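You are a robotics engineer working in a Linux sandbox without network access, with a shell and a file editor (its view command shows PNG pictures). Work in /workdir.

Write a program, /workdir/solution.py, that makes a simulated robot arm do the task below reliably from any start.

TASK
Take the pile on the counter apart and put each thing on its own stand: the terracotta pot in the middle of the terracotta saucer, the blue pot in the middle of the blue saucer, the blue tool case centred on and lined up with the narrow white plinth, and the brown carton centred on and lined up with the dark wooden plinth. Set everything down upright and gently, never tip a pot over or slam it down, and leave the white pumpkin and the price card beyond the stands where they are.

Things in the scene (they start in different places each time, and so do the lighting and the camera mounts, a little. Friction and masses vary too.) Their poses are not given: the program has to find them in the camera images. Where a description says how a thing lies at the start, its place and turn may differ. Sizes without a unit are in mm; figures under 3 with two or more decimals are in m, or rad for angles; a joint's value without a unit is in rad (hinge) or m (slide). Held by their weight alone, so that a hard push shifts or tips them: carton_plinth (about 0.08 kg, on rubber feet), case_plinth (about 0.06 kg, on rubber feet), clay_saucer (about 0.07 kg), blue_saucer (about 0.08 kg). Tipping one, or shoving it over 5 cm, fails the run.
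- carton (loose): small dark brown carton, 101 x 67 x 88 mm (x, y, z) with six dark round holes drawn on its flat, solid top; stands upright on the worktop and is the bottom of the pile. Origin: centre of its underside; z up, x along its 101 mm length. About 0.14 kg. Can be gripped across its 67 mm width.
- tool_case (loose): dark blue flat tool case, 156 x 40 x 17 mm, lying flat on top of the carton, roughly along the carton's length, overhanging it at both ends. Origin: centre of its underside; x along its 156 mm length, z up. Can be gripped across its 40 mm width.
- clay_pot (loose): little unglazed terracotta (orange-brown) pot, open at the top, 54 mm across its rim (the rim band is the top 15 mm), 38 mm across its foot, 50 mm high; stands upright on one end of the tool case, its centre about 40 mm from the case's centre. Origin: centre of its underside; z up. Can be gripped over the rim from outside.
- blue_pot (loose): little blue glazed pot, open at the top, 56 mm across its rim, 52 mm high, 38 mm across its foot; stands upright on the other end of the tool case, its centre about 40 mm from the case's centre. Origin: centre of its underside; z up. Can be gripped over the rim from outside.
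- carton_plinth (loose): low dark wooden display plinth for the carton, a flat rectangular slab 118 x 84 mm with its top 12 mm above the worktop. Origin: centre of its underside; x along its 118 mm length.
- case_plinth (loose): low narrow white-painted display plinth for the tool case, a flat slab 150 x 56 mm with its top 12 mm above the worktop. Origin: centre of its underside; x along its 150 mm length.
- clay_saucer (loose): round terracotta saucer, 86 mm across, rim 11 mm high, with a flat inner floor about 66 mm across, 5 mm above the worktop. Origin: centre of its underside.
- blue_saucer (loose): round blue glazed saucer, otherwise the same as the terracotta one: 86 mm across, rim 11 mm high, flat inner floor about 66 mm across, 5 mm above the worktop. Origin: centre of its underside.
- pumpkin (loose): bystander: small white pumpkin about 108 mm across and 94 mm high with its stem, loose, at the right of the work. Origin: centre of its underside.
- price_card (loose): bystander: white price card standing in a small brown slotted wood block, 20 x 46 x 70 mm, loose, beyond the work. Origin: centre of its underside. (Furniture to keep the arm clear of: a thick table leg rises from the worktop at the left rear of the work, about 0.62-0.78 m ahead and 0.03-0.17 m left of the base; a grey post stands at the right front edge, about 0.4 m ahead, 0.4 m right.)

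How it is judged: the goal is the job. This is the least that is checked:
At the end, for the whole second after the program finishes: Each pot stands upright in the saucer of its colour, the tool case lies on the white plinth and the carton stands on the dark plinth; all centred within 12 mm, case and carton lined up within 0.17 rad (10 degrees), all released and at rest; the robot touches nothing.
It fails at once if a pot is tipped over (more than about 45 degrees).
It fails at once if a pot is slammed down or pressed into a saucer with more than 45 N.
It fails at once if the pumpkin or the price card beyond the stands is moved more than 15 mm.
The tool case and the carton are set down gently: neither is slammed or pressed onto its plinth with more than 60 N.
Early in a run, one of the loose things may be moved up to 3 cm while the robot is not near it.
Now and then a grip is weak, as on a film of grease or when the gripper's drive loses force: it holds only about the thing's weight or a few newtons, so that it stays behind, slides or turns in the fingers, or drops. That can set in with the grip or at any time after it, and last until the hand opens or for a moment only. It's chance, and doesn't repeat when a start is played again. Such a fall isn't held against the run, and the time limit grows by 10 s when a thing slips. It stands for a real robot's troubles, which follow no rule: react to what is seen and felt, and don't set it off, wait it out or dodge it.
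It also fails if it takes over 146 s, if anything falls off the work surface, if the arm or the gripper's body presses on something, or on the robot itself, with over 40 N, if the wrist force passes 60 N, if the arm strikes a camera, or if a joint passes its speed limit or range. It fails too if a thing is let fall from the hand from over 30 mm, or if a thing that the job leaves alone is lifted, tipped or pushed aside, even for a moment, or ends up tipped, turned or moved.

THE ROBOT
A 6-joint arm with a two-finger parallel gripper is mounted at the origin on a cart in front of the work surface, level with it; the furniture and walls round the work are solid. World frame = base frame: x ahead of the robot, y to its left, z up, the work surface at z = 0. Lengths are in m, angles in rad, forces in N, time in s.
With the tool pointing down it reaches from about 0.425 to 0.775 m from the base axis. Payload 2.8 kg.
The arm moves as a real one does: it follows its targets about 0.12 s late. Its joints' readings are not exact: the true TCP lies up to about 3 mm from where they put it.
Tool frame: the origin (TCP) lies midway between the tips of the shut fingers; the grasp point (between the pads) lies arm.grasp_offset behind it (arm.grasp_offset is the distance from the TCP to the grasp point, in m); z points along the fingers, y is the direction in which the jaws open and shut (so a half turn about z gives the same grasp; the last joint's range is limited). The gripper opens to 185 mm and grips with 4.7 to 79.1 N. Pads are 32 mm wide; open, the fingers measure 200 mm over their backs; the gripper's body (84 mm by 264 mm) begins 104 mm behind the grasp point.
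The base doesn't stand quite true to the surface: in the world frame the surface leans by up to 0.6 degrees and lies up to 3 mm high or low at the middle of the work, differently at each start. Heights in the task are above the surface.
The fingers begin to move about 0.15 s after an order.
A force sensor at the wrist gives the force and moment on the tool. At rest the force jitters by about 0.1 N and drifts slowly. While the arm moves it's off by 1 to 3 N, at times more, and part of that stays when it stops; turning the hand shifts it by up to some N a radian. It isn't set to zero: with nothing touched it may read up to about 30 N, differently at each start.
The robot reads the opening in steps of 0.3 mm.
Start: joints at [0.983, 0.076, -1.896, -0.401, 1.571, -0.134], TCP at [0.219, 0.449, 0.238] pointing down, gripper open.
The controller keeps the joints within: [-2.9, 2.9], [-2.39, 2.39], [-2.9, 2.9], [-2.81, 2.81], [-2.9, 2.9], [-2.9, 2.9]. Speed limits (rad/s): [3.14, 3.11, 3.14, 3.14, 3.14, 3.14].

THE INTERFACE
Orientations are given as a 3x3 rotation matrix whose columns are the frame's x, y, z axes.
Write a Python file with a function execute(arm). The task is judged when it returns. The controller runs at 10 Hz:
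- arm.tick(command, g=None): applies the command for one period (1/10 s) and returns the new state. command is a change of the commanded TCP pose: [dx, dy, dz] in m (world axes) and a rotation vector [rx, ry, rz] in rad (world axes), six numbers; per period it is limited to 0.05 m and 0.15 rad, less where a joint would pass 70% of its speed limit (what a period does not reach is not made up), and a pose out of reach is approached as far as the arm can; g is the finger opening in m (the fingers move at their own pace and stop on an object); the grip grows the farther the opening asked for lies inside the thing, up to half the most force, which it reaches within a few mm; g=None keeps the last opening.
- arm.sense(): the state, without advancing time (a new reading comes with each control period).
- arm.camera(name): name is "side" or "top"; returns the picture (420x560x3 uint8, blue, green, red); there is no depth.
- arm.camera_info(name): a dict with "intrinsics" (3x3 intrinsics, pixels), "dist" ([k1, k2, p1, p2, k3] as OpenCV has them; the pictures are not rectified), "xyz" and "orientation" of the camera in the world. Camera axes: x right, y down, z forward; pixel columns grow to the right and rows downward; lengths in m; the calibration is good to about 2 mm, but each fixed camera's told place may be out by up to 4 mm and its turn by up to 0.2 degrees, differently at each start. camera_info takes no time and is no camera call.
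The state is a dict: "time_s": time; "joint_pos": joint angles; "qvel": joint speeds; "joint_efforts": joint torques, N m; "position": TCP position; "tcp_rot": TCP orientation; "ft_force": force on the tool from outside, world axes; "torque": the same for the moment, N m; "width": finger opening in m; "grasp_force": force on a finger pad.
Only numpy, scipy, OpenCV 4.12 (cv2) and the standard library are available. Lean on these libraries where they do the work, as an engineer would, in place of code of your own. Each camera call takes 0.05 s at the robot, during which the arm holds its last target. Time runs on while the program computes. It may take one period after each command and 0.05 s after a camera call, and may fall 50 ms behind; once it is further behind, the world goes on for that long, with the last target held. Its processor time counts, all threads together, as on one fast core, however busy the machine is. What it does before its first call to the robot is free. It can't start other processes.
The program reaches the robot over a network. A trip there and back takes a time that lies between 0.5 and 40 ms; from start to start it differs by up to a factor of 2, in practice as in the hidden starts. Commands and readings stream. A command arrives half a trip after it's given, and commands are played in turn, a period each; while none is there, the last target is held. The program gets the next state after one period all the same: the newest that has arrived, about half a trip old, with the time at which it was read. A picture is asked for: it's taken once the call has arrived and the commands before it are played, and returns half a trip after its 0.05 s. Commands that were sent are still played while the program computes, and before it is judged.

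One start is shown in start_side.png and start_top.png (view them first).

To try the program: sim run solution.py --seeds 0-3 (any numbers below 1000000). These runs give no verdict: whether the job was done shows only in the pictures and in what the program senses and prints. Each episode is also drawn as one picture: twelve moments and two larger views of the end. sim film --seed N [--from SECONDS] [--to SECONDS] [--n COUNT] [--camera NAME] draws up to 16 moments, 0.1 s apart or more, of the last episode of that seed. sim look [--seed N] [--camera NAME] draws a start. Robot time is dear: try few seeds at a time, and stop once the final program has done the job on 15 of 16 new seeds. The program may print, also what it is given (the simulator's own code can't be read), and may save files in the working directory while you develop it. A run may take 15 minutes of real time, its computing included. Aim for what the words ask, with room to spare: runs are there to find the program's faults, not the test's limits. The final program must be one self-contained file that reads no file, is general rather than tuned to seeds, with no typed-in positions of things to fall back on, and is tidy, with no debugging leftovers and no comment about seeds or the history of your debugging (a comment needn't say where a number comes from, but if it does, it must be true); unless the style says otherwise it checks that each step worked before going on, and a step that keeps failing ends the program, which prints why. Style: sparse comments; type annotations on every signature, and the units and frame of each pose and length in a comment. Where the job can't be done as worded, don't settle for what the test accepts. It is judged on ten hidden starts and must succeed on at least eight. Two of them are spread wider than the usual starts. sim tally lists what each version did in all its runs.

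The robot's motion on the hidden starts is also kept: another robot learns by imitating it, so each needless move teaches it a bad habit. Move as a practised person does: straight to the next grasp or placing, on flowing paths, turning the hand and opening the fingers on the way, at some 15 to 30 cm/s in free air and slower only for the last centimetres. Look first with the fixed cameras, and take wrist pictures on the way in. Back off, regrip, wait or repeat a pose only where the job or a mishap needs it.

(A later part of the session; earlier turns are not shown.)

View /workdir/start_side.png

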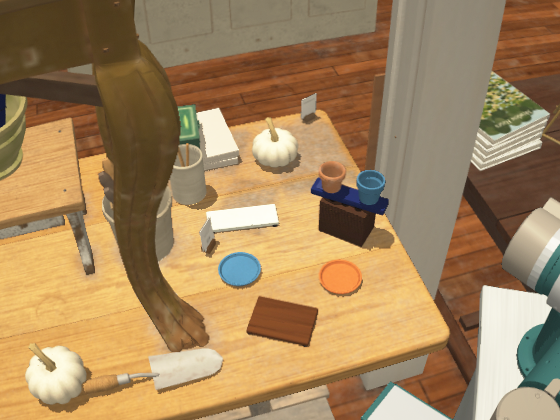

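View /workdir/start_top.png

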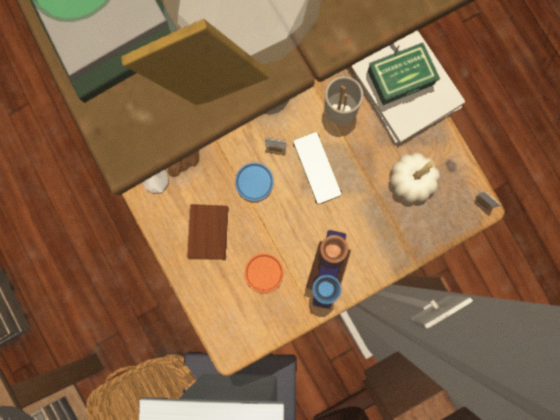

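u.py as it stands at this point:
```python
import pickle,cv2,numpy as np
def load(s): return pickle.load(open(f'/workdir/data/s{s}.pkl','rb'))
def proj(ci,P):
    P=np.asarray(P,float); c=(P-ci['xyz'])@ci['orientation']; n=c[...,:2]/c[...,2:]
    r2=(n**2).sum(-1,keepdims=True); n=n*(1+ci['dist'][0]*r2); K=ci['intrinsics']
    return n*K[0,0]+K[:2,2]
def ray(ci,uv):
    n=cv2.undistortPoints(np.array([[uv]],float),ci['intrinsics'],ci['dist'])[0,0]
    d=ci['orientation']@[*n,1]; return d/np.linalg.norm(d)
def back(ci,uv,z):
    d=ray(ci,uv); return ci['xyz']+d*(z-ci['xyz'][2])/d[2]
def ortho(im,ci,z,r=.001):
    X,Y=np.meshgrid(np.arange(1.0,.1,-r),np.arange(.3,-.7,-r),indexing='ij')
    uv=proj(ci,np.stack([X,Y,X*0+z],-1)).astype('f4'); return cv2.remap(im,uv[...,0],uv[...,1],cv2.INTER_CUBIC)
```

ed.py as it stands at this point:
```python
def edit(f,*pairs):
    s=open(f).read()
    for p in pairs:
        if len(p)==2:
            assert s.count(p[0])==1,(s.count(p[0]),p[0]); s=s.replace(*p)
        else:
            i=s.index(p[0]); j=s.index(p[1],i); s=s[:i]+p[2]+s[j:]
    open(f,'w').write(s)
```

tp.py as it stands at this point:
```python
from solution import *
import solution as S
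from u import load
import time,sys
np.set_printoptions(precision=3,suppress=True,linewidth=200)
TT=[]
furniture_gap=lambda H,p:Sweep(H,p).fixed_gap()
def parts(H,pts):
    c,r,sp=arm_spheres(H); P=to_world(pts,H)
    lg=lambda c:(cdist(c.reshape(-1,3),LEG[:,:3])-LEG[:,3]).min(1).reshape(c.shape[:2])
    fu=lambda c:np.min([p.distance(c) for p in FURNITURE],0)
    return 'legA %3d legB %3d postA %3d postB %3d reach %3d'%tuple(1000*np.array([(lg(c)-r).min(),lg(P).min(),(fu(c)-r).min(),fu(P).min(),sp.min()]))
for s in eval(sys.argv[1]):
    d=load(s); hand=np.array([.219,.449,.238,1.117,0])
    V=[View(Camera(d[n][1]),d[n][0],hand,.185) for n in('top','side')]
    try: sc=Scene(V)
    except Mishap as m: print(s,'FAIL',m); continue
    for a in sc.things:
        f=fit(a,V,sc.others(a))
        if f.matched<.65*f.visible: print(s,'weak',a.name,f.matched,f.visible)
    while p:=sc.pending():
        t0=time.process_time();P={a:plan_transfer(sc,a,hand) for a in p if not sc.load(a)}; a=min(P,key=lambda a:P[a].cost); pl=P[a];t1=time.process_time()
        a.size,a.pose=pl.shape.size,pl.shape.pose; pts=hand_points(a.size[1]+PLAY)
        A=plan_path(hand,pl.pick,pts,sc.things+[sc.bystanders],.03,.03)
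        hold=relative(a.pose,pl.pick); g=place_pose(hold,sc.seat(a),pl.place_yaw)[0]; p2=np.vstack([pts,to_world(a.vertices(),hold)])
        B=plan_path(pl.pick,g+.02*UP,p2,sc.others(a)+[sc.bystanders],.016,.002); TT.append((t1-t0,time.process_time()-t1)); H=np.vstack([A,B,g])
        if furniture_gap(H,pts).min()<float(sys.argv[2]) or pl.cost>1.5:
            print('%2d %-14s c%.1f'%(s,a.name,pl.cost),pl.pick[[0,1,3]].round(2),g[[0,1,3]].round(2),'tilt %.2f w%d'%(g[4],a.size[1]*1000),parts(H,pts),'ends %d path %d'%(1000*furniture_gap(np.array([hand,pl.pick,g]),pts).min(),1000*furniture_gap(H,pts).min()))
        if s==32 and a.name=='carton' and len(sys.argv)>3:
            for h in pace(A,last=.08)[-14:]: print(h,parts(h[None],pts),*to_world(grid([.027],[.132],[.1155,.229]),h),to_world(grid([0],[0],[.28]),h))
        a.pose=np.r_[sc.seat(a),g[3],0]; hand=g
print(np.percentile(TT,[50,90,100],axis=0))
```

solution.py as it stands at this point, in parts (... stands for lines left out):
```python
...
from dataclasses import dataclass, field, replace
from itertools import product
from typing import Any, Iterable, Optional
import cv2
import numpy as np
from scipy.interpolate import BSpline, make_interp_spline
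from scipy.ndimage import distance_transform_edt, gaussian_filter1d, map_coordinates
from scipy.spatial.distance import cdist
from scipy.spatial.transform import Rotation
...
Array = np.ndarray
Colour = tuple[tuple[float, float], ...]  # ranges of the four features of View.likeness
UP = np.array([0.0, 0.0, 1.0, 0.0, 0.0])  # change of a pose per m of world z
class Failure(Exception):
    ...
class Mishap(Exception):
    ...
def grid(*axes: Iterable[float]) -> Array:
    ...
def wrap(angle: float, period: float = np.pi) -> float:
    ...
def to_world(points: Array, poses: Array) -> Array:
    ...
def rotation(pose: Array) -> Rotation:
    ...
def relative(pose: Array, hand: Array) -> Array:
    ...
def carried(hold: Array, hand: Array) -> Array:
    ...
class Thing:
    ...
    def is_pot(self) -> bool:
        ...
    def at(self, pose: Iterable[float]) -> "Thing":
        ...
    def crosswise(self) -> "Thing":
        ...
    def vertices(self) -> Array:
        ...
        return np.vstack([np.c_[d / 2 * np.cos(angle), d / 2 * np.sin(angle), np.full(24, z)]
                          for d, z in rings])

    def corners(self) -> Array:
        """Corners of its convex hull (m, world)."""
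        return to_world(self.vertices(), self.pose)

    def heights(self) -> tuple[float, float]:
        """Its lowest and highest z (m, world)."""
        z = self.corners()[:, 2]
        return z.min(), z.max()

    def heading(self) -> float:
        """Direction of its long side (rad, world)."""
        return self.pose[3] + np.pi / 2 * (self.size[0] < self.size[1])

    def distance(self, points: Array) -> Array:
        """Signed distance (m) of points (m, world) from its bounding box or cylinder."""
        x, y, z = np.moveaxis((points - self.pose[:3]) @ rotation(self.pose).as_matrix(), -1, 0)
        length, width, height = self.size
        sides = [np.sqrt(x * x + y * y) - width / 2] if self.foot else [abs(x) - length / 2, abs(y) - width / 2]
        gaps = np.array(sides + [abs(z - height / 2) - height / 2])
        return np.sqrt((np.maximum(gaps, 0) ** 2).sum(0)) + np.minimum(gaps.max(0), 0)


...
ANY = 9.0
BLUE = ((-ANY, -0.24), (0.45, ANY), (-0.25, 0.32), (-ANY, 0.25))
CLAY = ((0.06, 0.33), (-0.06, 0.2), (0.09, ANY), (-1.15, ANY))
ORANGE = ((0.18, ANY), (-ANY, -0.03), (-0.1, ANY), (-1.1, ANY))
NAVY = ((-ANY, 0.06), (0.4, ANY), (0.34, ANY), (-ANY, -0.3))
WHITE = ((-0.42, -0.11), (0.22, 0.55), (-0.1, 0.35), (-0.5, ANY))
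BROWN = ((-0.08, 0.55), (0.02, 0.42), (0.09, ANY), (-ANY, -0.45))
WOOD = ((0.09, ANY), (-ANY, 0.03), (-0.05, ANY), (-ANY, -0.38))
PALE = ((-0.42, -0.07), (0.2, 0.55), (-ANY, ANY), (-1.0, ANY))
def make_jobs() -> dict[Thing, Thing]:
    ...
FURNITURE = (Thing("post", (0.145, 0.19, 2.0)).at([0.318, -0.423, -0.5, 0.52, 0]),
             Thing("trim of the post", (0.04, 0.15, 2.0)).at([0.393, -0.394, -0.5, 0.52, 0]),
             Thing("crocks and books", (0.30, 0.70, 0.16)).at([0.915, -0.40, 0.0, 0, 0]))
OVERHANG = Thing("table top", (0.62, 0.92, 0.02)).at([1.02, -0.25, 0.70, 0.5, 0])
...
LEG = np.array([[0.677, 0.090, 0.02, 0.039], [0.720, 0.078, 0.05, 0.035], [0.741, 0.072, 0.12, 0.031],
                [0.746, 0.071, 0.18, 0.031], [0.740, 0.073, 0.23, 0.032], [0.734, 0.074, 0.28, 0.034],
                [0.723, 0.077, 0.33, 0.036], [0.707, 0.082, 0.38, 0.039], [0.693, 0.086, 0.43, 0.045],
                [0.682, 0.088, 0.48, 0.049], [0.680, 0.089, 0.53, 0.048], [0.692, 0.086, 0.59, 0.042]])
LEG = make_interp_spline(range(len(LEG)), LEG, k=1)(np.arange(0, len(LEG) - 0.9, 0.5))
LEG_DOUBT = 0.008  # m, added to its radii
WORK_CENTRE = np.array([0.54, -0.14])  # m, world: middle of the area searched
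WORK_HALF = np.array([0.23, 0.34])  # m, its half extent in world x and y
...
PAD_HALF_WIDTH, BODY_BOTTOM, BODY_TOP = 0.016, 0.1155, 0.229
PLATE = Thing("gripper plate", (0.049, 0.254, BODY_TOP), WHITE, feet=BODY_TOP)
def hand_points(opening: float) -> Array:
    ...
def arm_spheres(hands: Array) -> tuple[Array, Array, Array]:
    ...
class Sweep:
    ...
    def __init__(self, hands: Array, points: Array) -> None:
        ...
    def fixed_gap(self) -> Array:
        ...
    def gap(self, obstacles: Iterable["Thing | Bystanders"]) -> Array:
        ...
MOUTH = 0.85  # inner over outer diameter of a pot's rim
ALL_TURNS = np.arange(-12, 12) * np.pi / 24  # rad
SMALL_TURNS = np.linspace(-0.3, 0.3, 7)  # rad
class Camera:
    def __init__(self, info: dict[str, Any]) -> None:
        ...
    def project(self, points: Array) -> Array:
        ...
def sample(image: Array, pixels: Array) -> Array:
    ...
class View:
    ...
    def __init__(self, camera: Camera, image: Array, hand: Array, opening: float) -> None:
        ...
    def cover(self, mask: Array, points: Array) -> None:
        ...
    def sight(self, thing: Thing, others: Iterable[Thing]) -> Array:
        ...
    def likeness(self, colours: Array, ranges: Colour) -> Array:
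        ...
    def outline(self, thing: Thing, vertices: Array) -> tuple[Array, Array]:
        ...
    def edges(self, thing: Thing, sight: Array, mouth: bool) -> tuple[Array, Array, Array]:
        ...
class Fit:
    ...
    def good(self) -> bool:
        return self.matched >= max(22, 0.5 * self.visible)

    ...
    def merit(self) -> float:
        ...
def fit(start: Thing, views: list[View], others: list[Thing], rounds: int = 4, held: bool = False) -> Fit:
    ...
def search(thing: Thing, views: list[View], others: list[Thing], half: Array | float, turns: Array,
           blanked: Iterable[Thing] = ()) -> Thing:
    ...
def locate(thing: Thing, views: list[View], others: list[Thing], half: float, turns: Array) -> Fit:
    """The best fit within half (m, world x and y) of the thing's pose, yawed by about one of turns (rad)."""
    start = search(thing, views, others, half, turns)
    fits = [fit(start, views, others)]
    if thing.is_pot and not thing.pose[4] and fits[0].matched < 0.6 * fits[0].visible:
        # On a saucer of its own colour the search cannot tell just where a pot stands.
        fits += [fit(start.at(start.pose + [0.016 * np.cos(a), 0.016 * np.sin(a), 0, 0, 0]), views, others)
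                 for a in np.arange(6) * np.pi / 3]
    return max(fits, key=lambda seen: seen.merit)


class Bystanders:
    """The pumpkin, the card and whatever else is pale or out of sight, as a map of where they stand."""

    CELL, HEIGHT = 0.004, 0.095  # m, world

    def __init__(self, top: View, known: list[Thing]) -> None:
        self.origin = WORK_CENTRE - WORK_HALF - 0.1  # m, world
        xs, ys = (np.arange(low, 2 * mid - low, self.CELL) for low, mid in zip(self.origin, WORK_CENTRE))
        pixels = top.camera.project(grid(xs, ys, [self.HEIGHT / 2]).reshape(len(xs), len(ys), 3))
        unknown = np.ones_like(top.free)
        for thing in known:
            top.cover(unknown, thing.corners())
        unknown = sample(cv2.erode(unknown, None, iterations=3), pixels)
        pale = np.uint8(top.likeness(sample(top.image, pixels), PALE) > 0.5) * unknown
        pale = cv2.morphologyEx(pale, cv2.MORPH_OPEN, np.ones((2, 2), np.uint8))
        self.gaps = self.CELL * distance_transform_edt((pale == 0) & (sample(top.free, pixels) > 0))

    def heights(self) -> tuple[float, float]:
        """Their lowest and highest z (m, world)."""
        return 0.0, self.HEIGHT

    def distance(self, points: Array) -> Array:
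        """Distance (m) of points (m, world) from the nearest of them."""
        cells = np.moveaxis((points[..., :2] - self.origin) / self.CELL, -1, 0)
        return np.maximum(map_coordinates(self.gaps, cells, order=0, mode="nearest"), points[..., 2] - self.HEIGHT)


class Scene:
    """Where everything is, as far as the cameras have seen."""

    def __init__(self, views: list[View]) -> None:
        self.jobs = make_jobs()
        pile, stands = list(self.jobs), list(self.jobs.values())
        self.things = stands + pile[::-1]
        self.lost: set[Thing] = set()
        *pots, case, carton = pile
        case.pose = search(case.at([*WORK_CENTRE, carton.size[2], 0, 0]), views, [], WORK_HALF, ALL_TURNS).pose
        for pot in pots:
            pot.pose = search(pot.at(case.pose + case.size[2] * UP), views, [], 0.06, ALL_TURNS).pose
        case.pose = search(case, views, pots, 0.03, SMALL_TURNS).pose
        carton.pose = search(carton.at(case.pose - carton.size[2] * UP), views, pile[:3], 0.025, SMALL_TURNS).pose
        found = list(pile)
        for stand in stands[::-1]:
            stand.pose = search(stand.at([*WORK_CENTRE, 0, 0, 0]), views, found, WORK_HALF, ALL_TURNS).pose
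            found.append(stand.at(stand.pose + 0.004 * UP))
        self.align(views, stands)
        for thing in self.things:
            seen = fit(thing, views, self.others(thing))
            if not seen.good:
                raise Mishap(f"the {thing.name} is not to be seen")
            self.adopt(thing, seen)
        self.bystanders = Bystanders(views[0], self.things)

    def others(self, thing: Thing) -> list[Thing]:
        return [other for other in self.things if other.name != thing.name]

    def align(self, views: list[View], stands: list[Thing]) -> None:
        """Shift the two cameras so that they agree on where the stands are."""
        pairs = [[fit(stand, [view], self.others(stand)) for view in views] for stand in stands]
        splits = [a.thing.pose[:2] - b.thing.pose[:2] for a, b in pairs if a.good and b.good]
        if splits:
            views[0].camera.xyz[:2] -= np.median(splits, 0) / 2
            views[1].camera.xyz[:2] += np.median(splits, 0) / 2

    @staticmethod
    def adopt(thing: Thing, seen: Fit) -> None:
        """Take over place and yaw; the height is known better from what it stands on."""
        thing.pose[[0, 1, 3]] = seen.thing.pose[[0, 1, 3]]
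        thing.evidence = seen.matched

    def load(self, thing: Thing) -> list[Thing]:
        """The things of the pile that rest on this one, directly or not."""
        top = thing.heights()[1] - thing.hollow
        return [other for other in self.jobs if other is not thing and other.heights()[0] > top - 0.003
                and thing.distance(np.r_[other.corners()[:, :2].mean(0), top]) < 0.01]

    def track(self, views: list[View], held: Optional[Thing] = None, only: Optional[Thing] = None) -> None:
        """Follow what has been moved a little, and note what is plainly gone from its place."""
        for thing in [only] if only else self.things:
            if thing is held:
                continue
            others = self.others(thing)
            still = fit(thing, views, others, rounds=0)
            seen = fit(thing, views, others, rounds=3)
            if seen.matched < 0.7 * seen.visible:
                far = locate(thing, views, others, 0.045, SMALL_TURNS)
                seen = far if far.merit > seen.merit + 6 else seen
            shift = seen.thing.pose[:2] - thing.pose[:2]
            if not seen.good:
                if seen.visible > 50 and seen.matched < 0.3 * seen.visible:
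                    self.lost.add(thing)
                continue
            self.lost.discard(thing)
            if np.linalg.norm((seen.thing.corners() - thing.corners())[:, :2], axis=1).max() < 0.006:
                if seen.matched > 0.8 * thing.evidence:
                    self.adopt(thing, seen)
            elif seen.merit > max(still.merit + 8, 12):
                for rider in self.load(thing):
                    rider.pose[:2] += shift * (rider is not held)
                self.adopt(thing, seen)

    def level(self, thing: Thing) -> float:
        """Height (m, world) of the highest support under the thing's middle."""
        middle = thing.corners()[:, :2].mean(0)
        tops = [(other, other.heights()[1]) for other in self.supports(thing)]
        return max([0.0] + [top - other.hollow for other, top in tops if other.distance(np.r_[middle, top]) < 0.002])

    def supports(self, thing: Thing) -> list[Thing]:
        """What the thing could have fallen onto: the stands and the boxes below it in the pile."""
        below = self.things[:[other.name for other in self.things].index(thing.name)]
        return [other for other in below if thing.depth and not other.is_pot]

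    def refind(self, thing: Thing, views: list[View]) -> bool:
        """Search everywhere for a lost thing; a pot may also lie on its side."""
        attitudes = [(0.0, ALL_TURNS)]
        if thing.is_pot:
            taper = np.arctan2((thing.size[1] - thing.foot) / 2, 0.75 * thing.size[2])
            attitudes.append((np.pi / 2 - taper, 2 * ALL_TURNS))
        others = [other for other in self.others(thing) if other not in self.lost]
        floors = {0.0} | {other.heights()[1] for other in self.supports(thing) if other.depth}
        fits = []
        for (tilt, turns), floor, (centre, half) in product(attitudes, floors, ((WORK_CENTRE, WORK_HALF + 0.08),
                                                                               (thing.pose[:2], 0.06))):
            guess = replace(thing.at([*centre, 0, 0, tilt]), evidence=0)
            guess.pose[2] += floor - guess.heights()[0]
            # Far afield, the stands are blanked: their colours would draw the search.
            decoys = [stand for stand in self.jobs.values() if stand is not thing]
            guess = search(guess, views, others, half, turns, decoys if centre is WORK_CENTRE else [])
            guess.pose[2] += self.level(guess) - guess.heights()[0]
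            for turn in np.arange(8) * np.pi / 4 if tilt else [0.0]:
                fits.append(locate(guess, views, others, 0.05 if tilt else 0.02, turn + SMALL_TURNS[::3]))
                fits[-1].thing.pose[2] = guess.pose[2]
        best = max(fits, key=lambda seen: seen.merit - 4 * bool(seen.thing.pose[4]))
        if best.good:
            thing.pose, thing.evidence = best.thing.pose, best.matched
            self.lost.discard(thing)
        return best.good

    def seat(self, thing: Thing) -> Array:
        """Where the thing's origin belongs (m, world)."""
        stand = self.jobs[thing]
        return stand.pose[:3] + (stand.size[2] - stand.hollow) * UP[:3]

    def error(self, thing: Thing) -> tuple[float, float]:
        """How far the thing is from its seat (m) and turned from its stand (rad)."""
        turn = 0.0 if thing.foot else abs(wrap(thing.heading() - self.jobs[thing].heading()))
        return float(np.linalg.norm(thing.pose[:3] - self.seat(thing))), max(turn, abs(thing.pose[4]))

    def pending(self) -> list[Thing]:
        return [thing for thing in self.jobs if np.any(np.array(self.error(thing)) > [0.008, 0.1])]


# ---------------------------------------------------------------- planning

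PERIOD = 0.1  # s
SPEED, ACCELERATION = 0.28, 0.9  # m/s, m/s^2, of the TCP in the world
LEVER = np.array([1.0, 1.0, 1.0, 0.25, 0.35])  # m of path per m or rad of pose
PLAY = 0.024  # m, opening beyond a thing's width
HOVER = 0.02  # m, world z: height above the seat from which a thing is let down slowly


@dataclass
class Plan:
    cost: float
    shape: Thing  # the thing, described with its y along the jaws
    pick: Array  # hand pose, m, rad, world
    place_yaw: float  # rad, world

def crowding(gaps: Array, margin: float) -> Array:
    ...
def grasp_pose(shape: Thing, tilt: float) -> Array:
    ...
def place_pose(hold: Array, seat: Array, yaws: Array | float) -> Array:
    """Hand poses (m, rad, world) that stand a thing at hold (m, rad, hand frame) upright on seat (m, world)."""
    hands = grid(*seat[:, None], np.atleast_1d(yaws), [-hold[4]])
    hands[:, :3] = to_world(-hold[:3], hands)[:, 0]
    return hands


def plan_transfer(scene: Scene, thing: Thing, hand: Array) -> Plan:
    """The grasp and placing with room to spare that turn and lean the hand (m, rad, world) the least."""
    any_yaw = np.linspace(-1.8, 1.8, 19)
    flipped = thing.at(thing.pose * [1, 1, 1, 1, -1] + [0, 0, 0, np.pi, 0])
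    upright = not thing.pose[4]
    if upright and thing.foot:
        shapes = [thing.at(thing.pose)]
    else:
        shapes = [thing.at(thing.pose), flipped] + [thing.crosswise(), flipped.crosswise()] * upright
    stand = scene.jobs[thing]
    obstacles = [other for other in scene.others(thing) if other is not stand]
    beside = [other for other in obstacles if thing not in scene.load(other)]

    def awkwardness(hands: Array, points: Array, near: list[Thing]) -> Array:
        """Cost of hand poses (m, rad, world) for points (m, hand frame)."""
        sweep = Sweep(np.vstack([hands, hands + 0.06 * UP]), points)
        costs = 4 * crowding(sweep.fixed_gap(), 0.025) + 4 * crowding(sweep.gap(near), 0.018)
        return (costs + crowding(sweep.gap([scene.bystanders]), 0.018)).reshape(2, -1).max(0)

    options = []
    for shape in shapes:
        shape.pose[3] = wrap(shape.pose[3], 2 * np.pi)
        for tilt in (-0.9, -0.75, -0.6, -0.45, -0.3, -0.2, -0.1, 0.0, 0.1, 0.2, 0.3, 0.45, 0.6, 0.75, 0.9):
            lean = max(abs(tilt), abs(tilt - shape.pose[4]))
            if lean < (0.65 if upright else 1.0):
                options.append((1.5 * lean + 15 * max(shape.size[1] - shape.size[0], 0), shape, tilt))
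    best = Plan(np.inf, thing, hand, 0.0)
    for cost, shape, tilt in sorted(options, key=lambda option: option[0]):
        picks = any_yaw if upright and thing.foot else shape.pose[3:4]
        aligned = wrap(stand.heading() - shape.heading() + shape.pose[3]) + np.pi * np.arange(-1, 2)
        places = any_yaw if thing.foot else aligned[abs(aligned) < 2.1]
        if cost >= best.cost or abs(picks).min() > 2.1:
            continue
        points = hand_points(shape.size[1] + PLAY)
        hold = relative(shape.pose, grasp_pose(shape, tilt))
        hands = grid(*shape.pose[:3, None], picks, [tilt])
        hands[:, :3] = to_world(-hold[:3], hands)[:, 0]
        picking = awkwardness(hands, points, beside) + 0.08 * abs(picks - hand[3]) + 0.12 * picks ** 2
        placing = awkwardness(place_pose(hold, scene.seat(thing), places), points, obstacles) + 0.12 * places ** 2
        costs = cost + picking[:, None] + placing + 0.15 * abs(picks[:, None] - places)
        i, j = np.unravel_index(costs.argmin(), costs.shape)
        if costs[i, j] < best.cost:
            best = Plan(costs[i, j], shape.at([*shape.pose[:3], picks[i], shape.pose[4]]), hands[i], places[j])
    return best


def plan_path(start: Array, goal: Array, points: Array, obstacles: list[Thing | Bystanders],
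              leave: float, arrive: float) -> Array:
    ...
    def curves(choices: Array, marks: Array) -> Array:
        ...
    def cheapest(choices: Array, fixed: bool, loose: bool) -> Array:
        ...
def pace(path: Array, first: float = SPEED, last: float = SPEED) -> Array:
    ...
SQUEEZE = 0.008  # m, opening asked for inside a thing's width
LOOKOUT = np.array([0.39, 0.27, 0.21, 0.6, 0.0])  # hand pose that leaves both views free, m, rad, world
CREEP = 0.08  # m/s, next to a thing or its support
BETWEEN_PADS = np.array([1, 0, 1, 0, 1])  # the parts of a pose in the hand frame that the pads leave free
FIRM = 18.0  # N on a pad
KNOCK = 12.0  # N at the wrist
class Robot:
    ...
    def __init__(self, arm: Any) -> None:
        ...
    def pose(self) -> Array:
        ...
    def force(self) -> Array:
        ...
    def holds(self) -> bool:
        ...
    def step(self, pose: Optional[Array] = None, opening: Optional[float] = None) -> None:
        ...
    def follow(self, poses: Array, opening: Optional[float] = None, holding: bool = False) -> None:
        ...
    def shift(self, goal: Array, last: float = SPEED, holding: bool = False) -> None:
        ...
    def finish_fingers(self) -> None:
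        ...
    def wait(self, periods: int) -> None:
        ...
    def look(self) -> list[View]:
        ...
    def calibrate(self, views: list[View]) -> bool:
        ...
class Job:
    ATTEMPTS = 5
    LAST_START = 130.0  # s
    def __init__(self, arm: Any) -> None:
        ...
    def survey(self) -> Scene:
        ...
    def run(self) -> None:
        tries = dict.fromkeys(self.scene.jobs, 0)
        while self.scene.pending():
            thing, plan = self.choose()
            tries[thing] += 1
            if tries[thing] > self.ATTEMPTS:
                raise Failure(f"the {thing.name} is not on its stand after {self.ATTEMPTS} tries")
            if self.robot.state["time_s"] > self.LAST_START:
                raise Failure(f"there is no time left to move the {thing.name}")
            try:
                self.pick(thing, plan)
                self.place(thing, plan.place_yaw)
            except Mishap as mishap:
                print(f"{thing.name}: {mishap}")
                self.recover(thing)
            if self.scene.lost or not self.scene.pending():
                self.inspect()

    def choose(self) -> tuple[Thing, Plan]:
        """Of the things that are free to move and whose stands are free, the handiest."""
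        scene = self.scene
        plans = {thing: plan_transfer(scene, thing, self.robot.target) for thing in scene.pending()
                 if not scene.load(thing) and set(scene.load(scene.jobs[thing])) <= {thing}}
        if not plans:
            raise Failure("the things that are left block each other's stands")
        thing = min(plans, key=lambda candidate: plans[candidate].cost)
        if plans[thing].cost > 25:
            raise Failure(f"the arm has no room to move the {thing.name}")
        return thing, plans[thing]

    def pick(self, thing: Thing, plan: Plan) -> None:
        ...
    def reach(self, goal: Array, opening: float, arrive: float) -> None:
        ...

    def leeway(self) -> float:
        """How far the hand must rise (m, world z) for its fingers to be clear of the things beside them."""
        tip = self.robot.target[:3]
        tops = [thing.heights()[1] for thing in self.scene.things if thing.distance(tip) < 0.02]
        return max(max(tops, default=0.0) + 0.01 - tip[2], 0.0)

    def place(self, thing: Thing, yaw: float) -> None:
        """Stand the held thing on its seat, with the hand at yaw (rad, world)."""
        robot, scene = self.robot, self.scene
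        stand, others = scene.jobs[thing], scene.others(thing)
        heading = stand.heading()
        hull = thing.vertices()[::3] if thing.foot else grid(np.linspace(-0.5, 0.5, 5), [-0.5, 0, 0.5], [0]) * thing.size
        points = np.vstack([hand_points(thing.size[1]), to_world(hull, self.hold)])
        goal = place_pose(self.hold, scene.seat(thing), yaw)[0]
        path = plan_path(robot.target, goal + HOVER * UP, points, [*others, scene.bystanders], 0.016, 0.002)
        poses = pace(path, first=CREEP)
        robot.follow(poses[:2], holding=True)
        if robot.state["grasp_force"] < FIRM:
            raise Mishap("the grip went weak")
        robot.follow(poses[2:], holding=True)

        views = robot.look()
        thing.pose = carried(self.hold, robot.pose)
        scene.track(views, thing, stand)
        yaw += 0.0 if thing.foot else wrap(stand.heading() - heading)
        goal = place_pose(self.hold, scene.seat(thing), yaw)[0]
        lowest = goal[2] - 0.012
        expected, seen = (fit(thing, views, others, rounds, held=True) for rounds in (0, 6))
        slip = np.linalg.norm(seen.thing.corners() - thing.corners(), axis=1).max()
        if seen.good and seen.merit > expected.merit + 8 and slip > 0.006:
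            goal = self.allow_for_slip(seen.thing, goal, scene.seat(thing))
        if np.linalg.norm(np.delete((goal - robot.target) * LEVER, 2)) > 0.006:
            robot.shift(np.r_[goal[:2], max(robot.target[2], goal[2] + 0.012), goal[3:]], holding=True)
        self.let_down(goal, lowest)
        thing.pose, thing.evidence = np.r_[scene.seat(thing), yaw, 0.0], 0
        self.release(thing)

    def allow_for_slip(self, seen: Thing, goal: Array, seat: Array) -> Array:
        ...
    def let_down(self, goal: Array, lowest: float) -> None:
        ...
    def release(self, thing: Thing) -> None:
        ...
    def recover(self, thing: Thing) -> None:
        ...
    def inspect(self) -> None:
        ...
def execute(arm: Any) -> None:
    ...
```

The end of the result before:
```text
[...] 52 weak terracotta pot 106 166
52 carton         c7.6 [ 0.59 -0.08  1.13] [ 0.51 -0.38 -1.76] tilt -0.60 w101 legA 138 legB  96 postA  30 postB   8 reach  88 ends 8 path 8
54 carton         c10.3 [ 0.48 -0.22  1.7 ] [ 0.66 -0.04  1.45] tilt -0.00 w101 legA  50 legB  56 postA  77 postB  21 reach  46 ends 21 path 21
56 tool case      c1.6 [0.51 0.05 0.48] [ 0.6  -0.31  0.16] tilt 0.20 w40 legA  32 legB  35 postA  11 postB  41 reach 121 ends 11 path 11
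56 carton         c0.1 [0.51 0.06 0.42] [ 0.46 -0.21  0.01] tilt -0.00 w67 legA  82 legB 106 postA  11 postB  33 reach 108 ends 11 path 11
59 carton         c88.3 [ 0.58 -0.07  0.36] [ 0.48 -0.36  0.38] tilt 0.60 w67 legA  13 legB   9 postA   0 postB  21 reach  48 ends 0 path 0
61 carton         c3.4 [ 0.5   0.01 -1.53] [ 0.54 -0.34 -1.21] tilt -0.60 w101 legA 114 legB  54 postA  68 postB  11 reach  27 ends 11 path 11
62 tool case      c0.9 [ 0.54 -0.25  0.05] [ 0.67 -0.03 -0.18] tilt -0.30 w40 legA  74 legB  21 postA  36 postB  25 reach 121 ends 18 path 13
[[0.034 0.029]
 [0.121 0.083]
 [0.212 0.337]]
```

```bash
cd /workdir; python3 - <<'E'
from u import *
import solution as S
cv2.imwrite('o.png',np.vstack([np.hstack([load(s)[n][0][60:400,100:500] for s in(28,59,44,49,54)]) for n in('top','side')]))
d=load(28);V=[S.View(S.Camera(d[n][1]),d[n][0],np.array([.219,.449,.238,1.117,0]),.185) for n in('top','side')]
f0=S.fit
def f(t,*a,**k):
    r=f0(t,*a,**k); print(t.name,t.pose.round(3),r.thing.pose.round(3),r.matched,r.visible); return r
S.fit=f
try:S.Scene(V)
except Exception as e: print(e)
for v in V: print(v.camera.worktop, np.diff(-np.log(v.camera.worktop+8)))
E
```

View /workdir/o.png

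```text
terracotta saucer [0.448 0.052 0.    0.    0.   ] [ 0.448  0.054 -0.     0.     0.   ] 63 63
terracotta saucer [0.448 0.052 0.    0.    0.   ] [ 0.449  0.051 -0.002  0.     0.   ] 68 68
blue saucer [ 0.656 -0.184  0.     0.     0.   ] [ 0.656 -0.182 -0.001 -0.     0.   ] 62 62
blue saucer [ 0.656 -0.184  0.     0.     0.   ] [ 0.656 -0.185 -0.001  0.     0.   ] 57 57
white plinth [ 0.768 -0.436  0.    -0.916  0.   ] [ 0.784 -0.447  0.    -1.017  0.   ] 43 91
white plinth [ 0.768 -0.436  0.    -0.916  0.   ] [ 7.720e-01 -4.460e-01  1.000e-03 -1.013e+00  0.000e+00] 26 67
dark plinth [ 0.656 -0.06   0.     0.393  0.   ] [ 0.657 -0.059  0.     0.374  0.   ] 92 92
dark plinth [ 0.656 -0.06   0.     0.393  0.   ] [ 0.657 -0.061 -0.001  0.372  0.   ] 93 95
terracotta saucer [0.448 0.052 0.    0.    0.   ] [ 0.449  0.052 -0.002  0.     0.   ] 130 130
blue saucer [ 0.656 -0.184  0.     0.     0.   ] [ 0.656 -0.183 -0.     0.     0.   ] 119 119
white plinth [ 0.768 -0.436  0.    -0.916  0.   ] [ 0.777 -0.44   0.004 -1.006  0.   ] 48 158
the white plinth is not to be seen
[132. 182. 227.] [-0.30538165 -0.21256144]
[123. 175. 222.] [-0.33428883 -0.22859316]
```

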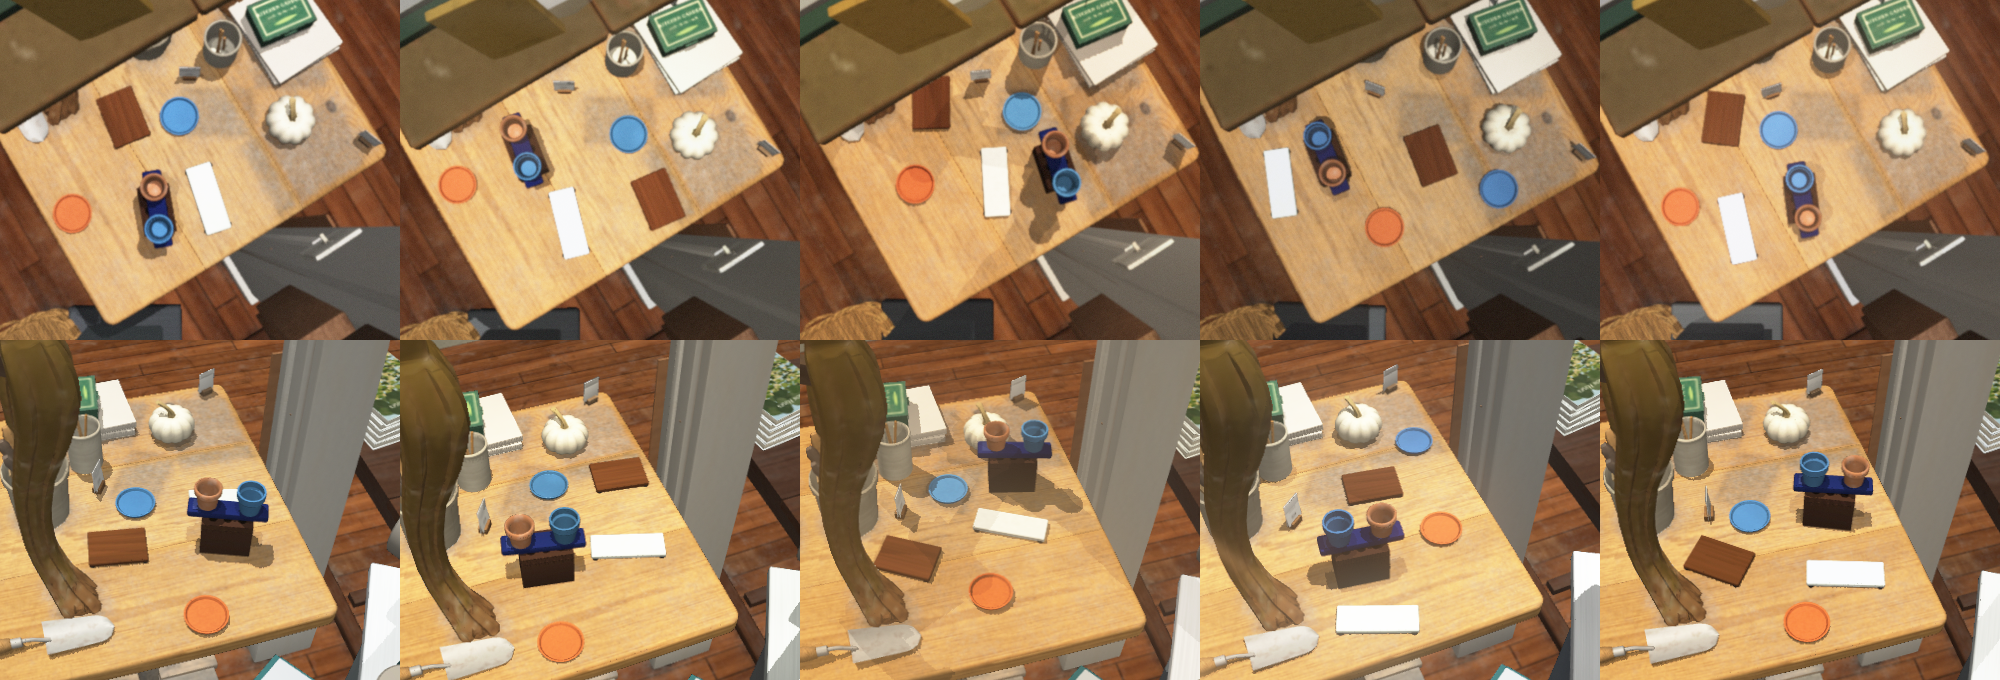

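```bash
cd /workdir; set -e; python3 - <<'E'
from ed import edit
edit('p1.py',("    def distance(self, points: Array) -> Array:\n        \"\"\"Signed",'''    def seat(self) -> Array:
        """Where the origin of a thing centred on this one lies (m, world)."""
        return self.pose[:3] + (self.size[2] - self.hollow) * UP[:3]

    def distance(self, points: Array) -> Array:
        """Signed'''))
edit('p2.py',
("    def __init__(self, top: View, known","    def heights(",'''    def __init__(self, views: list[View], known: list[Thing]) -> None:
        self.origin = WORK_CENTRE - WORK_HALF - 0.1  # m, world
        xs, ys = (np.arange(low, 2 * mid - low, self.CELL) for low, mid in zip(self.origin, WORK_CENTRE))
        points = grid(xs, ys, [self.HEIGHT / 2]).reshape(len(xs), len(ys), 3)
        taken = np.ones(points.shape[:2], np.uint8)
        for view in views[::-1]:
            pixels = view.camera.project(points)
            unknown = np.ones_like(view.free)
            for thing in known:
                view.cover(unknown, thing.corners())
            unknown = sample(cv2.erode(unknown, None, iterations=3), pixels)
            pale = np.uint8(view.likeness(sample(view.image, pixels), PALE) > 0.5) * unknown
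            pale = cv2.morphologyEx(pale, cv2.MORPH_OPEN, np.ones((2, 2), np.uint8))
            taken = np.where(sample(view.free, pixels), pale, taken)
        self.gaps = self.CELL * distance_transform_edt(taken == 0)  # m

'''),
("Bystanders(views[0], self.things)","Bystanders(views, self.things)"),
("            stand.pose = search(stand.at(","        self.align(",'''            fits = []
            for some in (views, views[:1], views[1:]):
                guess = search(stand.at([*WORK_CENTRE, 0, 0, 0]), some, pile, WORK_HALF, ALL_TURNS, found)
                fits += [fit(guess, [view], pile) for view in some]
                best = max(fits, key=lambda seen: seen.merit)
                if best.good and best.matched > 0.8 * best.visible:
                    break
            self.adopt(stand, best)
            found.append(stand)
'''),("        found = list(pile)\n","        found: list[Thing] = []\n"),
("            if not seen.good:\n                raise","            if seen.matched < max(22, 0.33 * seen.visible):\n                raise"),
("max(22, 0.5 * self.visible)","max(22, 0.45 * self.visible)"),
("    def seat(","    def error(",""),("self.seat(thing)","self.jobs[thing].seat()"))
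edit('p3.py',
("    place_yaw: float  # rad, world\n","    stand: Thing\n    place_yaw: float  # rad, world\n"),
("def plan_transfer(scene: Scene, thing: Thing, hand: Array) -> Plan:","def plan_transfer(scene: Scene, thing: Thing, stand: Thing, hand: Array) -> Plan:"),
("""    stand = scene.jobs[thing]
    obstacles = [other for other in scene.others(thing) if other is not stand]
""","""    obstacles = [other for other in scene.others(thing) if other is not stand]
"""),
("if lean < (0.65 if upright else 1.0):","if lean < (0.65 if thing.size[2] < 2 * PAD_HALF_WIDTH else 1.0):"),
("Plan(np.inf, thing, hand, 0.0)","Plan(np.inf, thing, hand, stand, 0.0)"),
("place_pose(hold, scene.seat(thing), places)","place_pose(hold, stand.seat(), places)"),
("            best = Plan(costs[i, j], shape.at([*shape.pose[:3], picks[i], shape.pose[4]]), hands[i], places[j])\n    return best\n",
'''            best = Plan(costs[i, j], shape.at([*shape.pose[:3], picks[i], shape.pose[4]]), hands[i], stand, places[j])
    return best


def plan_regrip(scene: Scene, thing: Thing, direct: Plan, hand: Array) -> Plan:
    """From a hand pose (m, rad, world), a transfer to a free spot of the worktop, if that beats the direct one."""
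    others = scene.others(thing)
    area = cv2.convexHull(np.vstack([each.corners()[:, :2] for each in scene.things]).astype(np.float32))
    steps = np.linspace(-0.7, 0.7, 21)
    poses = grid(*(mid + half * steps for mid, half in zip(WORK_CENTRE, WORK_HALF)), [0.0],
                 [thing.pose[3], thing.pose[3] + wrap(direct.stand.heading() - thing.heading())], [0.0])
    soles = to_world(grid(np.linspace(-0.5, 0.5, 5), np.linspace(-0.5, 0.5, 5), [0.1]) * thing.size, poses)
    room = np.min([obstacle.distance(soles).min(1) for obstacle in [*others, scene.bystanders]], 0)
    ranks = np.linalg.norm(poses[:, :2] - WORK_CENTRE, axis=1) - 5 * np.minimum(room, 0.035)
    best, tried = direct, [thing.pose[:2]]
    for i in np.argsort(ranks):
        if len(tried) > 4 or best.cost < TIGHT:
            break
        if (room[i] < 0.015 or cdist([poses[i, :2]], tried).min() < 0.05
                or cv2.pointPolygonTest(area, tuple(poses[i, :2]), True) < max(thing.size[:2]) / 2):
            continue
        tried.append(poses[i, :2])
        spot = Thing("free spot", (*thing.size[:2], 0.0)).at(poses[i])
        first = plan_transfer(scene, thing, spot, hand)
        second = plan_transfer(scene, thing.at(poses[i]), direct.stand, np.r_[spot.seat(), first.place_yaw, 0])
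        first.cost += second.cost + 1.5
        best = min(best, first, key=lambda plan: plan.cost)
    return best
'''),
("HOVER = ","TIGHT, HOPELESS = 5.0, 40.0  # costs of a plan\nHOVER = "),
("plan_transfer(scene, thing, self.robot.target) for thing in scene.pending()\n                 if not scene.load(thing) and set(scene.load(scene.jobs[thing])) <= {thing}}","plan_transfer(scene, thing, scene.jobs[thing], hand) for thing in scene.pending()\n                 if not scene.load(thing) and set(scene.load(scene.jobs[thing])) <= {thing}}"),
("        scene = self.scene\n        plans","        scene, hand = self.scene, self.robot.target\n        plans"),
("        if plans[thing].cost > 25:","    def pick(",'''        plan = plans[thing] if plans[thing].cost < TIGHT else plan_regrip(scene, thing, plans[thing], hand)
        if plan.cost > HOPELESS:
            raise Failure(f"the arm has no room to move the {thing.name}")
        return thing, plan

'''),
("self.place(thing, plan.place_yaw)","self.place(thing, plan.stand, plan.place_yaw)"),
("thing: Thing, yaw: float) -> None:\n        \"\"\"Stand the held thing on its seat,","thing: Thing, stand: Thing, yaw: float) -> None:\n        \"\"\"Set the held thing down on a stand,"),
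("stand, others = scene.jobs[thing], scene.others(thing)","others = scene.others(thing)"),
("        scene.track(views, thing, stand)\n","        if stand in scene.things:\n            scene.track(views, thing, stand)\n"))
s=open('p3.py').read().replace("scene.seat(thing)","stand.seat()"); open('p3.py','w').write(s)
s=open('tp.py').read().replace("sc.seat(a)","pl.stand.seat()").replace("plan_transfer(sc,a,hand)","plan_transfer(sc,a,sc.jobs[a],hand)").replace("pl=P[a];","pl=P[a] if P[a].cost<TIGHT else plan_regrip(sc,a,P[a],hand);").replace("'tilt %.2f w%d'%(","'%s tilt %.2f w%d'%(pl.stand.name[:4],"); open('tp.py','w').write(s)
E
cat p1.py p2.py p3.py > solution.py; OMP_NUM_THREADS=1 timeout 600 python3 tp.py "range(64)" .012
```

```text
 0 tool case      c3.2 [ 0.64 -0.02  1.23] [ 0.47 -0.01  1.37] whit tilt -0.00 w156 legA  32 legB  48 postA  25 postB  28 reach  69 ends 25 path 24
 0 carton         c2.5 [ 0.64 -0.01  1.26] [ 0.49 -0.27 -1.33] dark tilt -0.45 w101 legA 138 legB  66 postA  91 postB  15 reach  64 ends 15 path 15
11 weak terracotta pot 93 167
12 tool case      c2.5 [0.51 0.09 0.26] [ 0.53 -0.33  0.12] whit tilt -0.20 w40 legA 137 legB 122 postA  10 postB  21 reach  72 ends 10 path 10
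12 carton         c2.7 [0.52 0.09 0.2 ] [ 0.65 -0.16  0.2 ] free tilt -0.00 w67 legA  59 legB  54 postA  10 postB  21 reach 126 ends 10 path 10
13 carton         c4.3 [ 0.63 -0.19  1.37] [ 0.4  -0.21  1.38] dark tilt -0.10 w101 legA 175 legB 170 postA  36 postB   9 reach  75 ends 9 path 9
14 carton         c1.8 [ 0.57 -0.31  0.11] [ 0.69 -0.14  0.23] dark tilt -0.45 w67 legA 181 legB  96 postA  12 postB  12 reach  18 ends 12 path 12
23 tool case      c10.8 [ 0.44 -0.23  1.22] [ 0.6  -0.24  1.58] free tilt -0.00 w156 legA 156 legB 104 postA  30 postB  28 reach 114 ends 28 path 28
30 tool case      c3.3 [ 0.6  -0.05  1.5 ] [ 0.59 -0.34 -1.38] whit tilt -0.30 w156 legA 157 legB  89 postA  21 postB  27 reach 153 ends 21 path 21
32 carton         c4.5 [ 0.62 -0.11  0.15] [ 0.56 -0.09  0.15] free tilt -0.00 w67 legA 124 legB  63 postA 116 postB  92 reach  47 ends 47 path 47
32 carton         c2.9 [ 0.56 -0.1  -1.42] [ 0.53 -0.34 -1.37] dark tilt -0.75 w101 legA  98 legB  29 postA  87 postB  14 reach  82 ends 14 path 14
35 tool case      c3.8 [ 0.52 -0.17  2.08] [ 0.5  -0.33  1.47] whit tilt 0.60 w156 legA 166 legB 114 postA  68 postB  19 reach  59 ends 19 path 19
37 terracotta pot c1.8 [0.52 0.03 1.6 ] [ 0.51 -0.41  1.2 ] terr tilt 0.75 w54 legA  67 legB  29 postA  34 postB  26 reach 142 ends 26 path 21
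38 carton         c2.0 [ 0.57 -0.33 -1.36] [ 0.53  0.02 -1.48] dark tilt -0.60 w101 legA 142 legB  52 postA  67 postB  29 reach  75 ends 49 path 29
40 tool case      c2.2 [ 0.41 -0.22  0.93] [ 0.43 -0.02  1.44] whit tilt -0.00 w156 legA  57 legB  63 postA  67 postB  26 reach  23 ends 23 path 23
42 tool case      c3.8 [ 0.54  0.04 -1.23] [ 0.55 -0.35 -1.21] whit tilt -0.60 w156 legA 126 legB  37 postA  59 postB  18 reach  85 ends 18 path 18
44 carton         c4.6 [ 0.55 -0.32  0.29] [ 0.67 -0.14  0.01] free tilt -0.30 w67 legA 174 legB  73 postA  11 postB  32 reach 150 ends 11 path 11
48 terracotta pot c2.4 [ 0.58 -0.09 -1.2 ] [ 0.51 -0.42  1.2 ] terr tilt 0.75 w54 legA 131 legB  49 postA  24 postB  24 reach  28 ends 24 path 24
49 blue pot       c2.3 [ 0.59 -0.02 -1.2 ] [ 0.51 -0.42  1.2 ] blue tilt 0.90 w56 legA 104 legB  55 postA  44 postB  23 reach  21 ends 23 path 21
51 blue pot       c2.4 [ 0.46 -0.24  0.2 ] [ 0.49 -0.39  1.2 ] blue tilt 0.60 w56 legA 133 legB 125 postA  27 postB  15 reach  30 ends 15 path 15
52 weak terracotta pot 107 166
52 carton         c2.9 [ 0.59 -0.08  1.13] [ 0.51 -0.38 -1.76] dark tilt -0.75 w101 legA 209 legB 152 postA  30 postB  18 reach  44 ends 19 path 18
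56 tool case      c1.6 [0.51 0.05 0.48] [ 0.6  -0.31  0.16] whit tilt 0.20 w40 legA  32 legB  35 postA  11 postB  41 reach 121 ends 11 path 11
56 carton         c0.1 [0.51 0.06 0.42] [ 0.46 -0.21  0.01] dark tilt -0.00 w67 legA  82 legB 106 postA  11 postB  33 reach 108 ends 11 path 11
59 carton         c2.9 [ 0.59 -0.07  0.36] [ 0.57 -0.21  0.38] free tilt -0.00 w67 legA 104 legB  96 postA  48 postB  61 reach  61 ends 48 path 48
61 carton         c3.3 [ 0.5   0.01 -1.53] [ 0.54 -0.34 -1.21] dark tilt -0.75 w101 legA 145 legB  64 postA  81 postB  13 reach  27 ends 13 path 13
[[0.032 0.029]
 [0.15  0.069]
 [1.094 0.235]]
```

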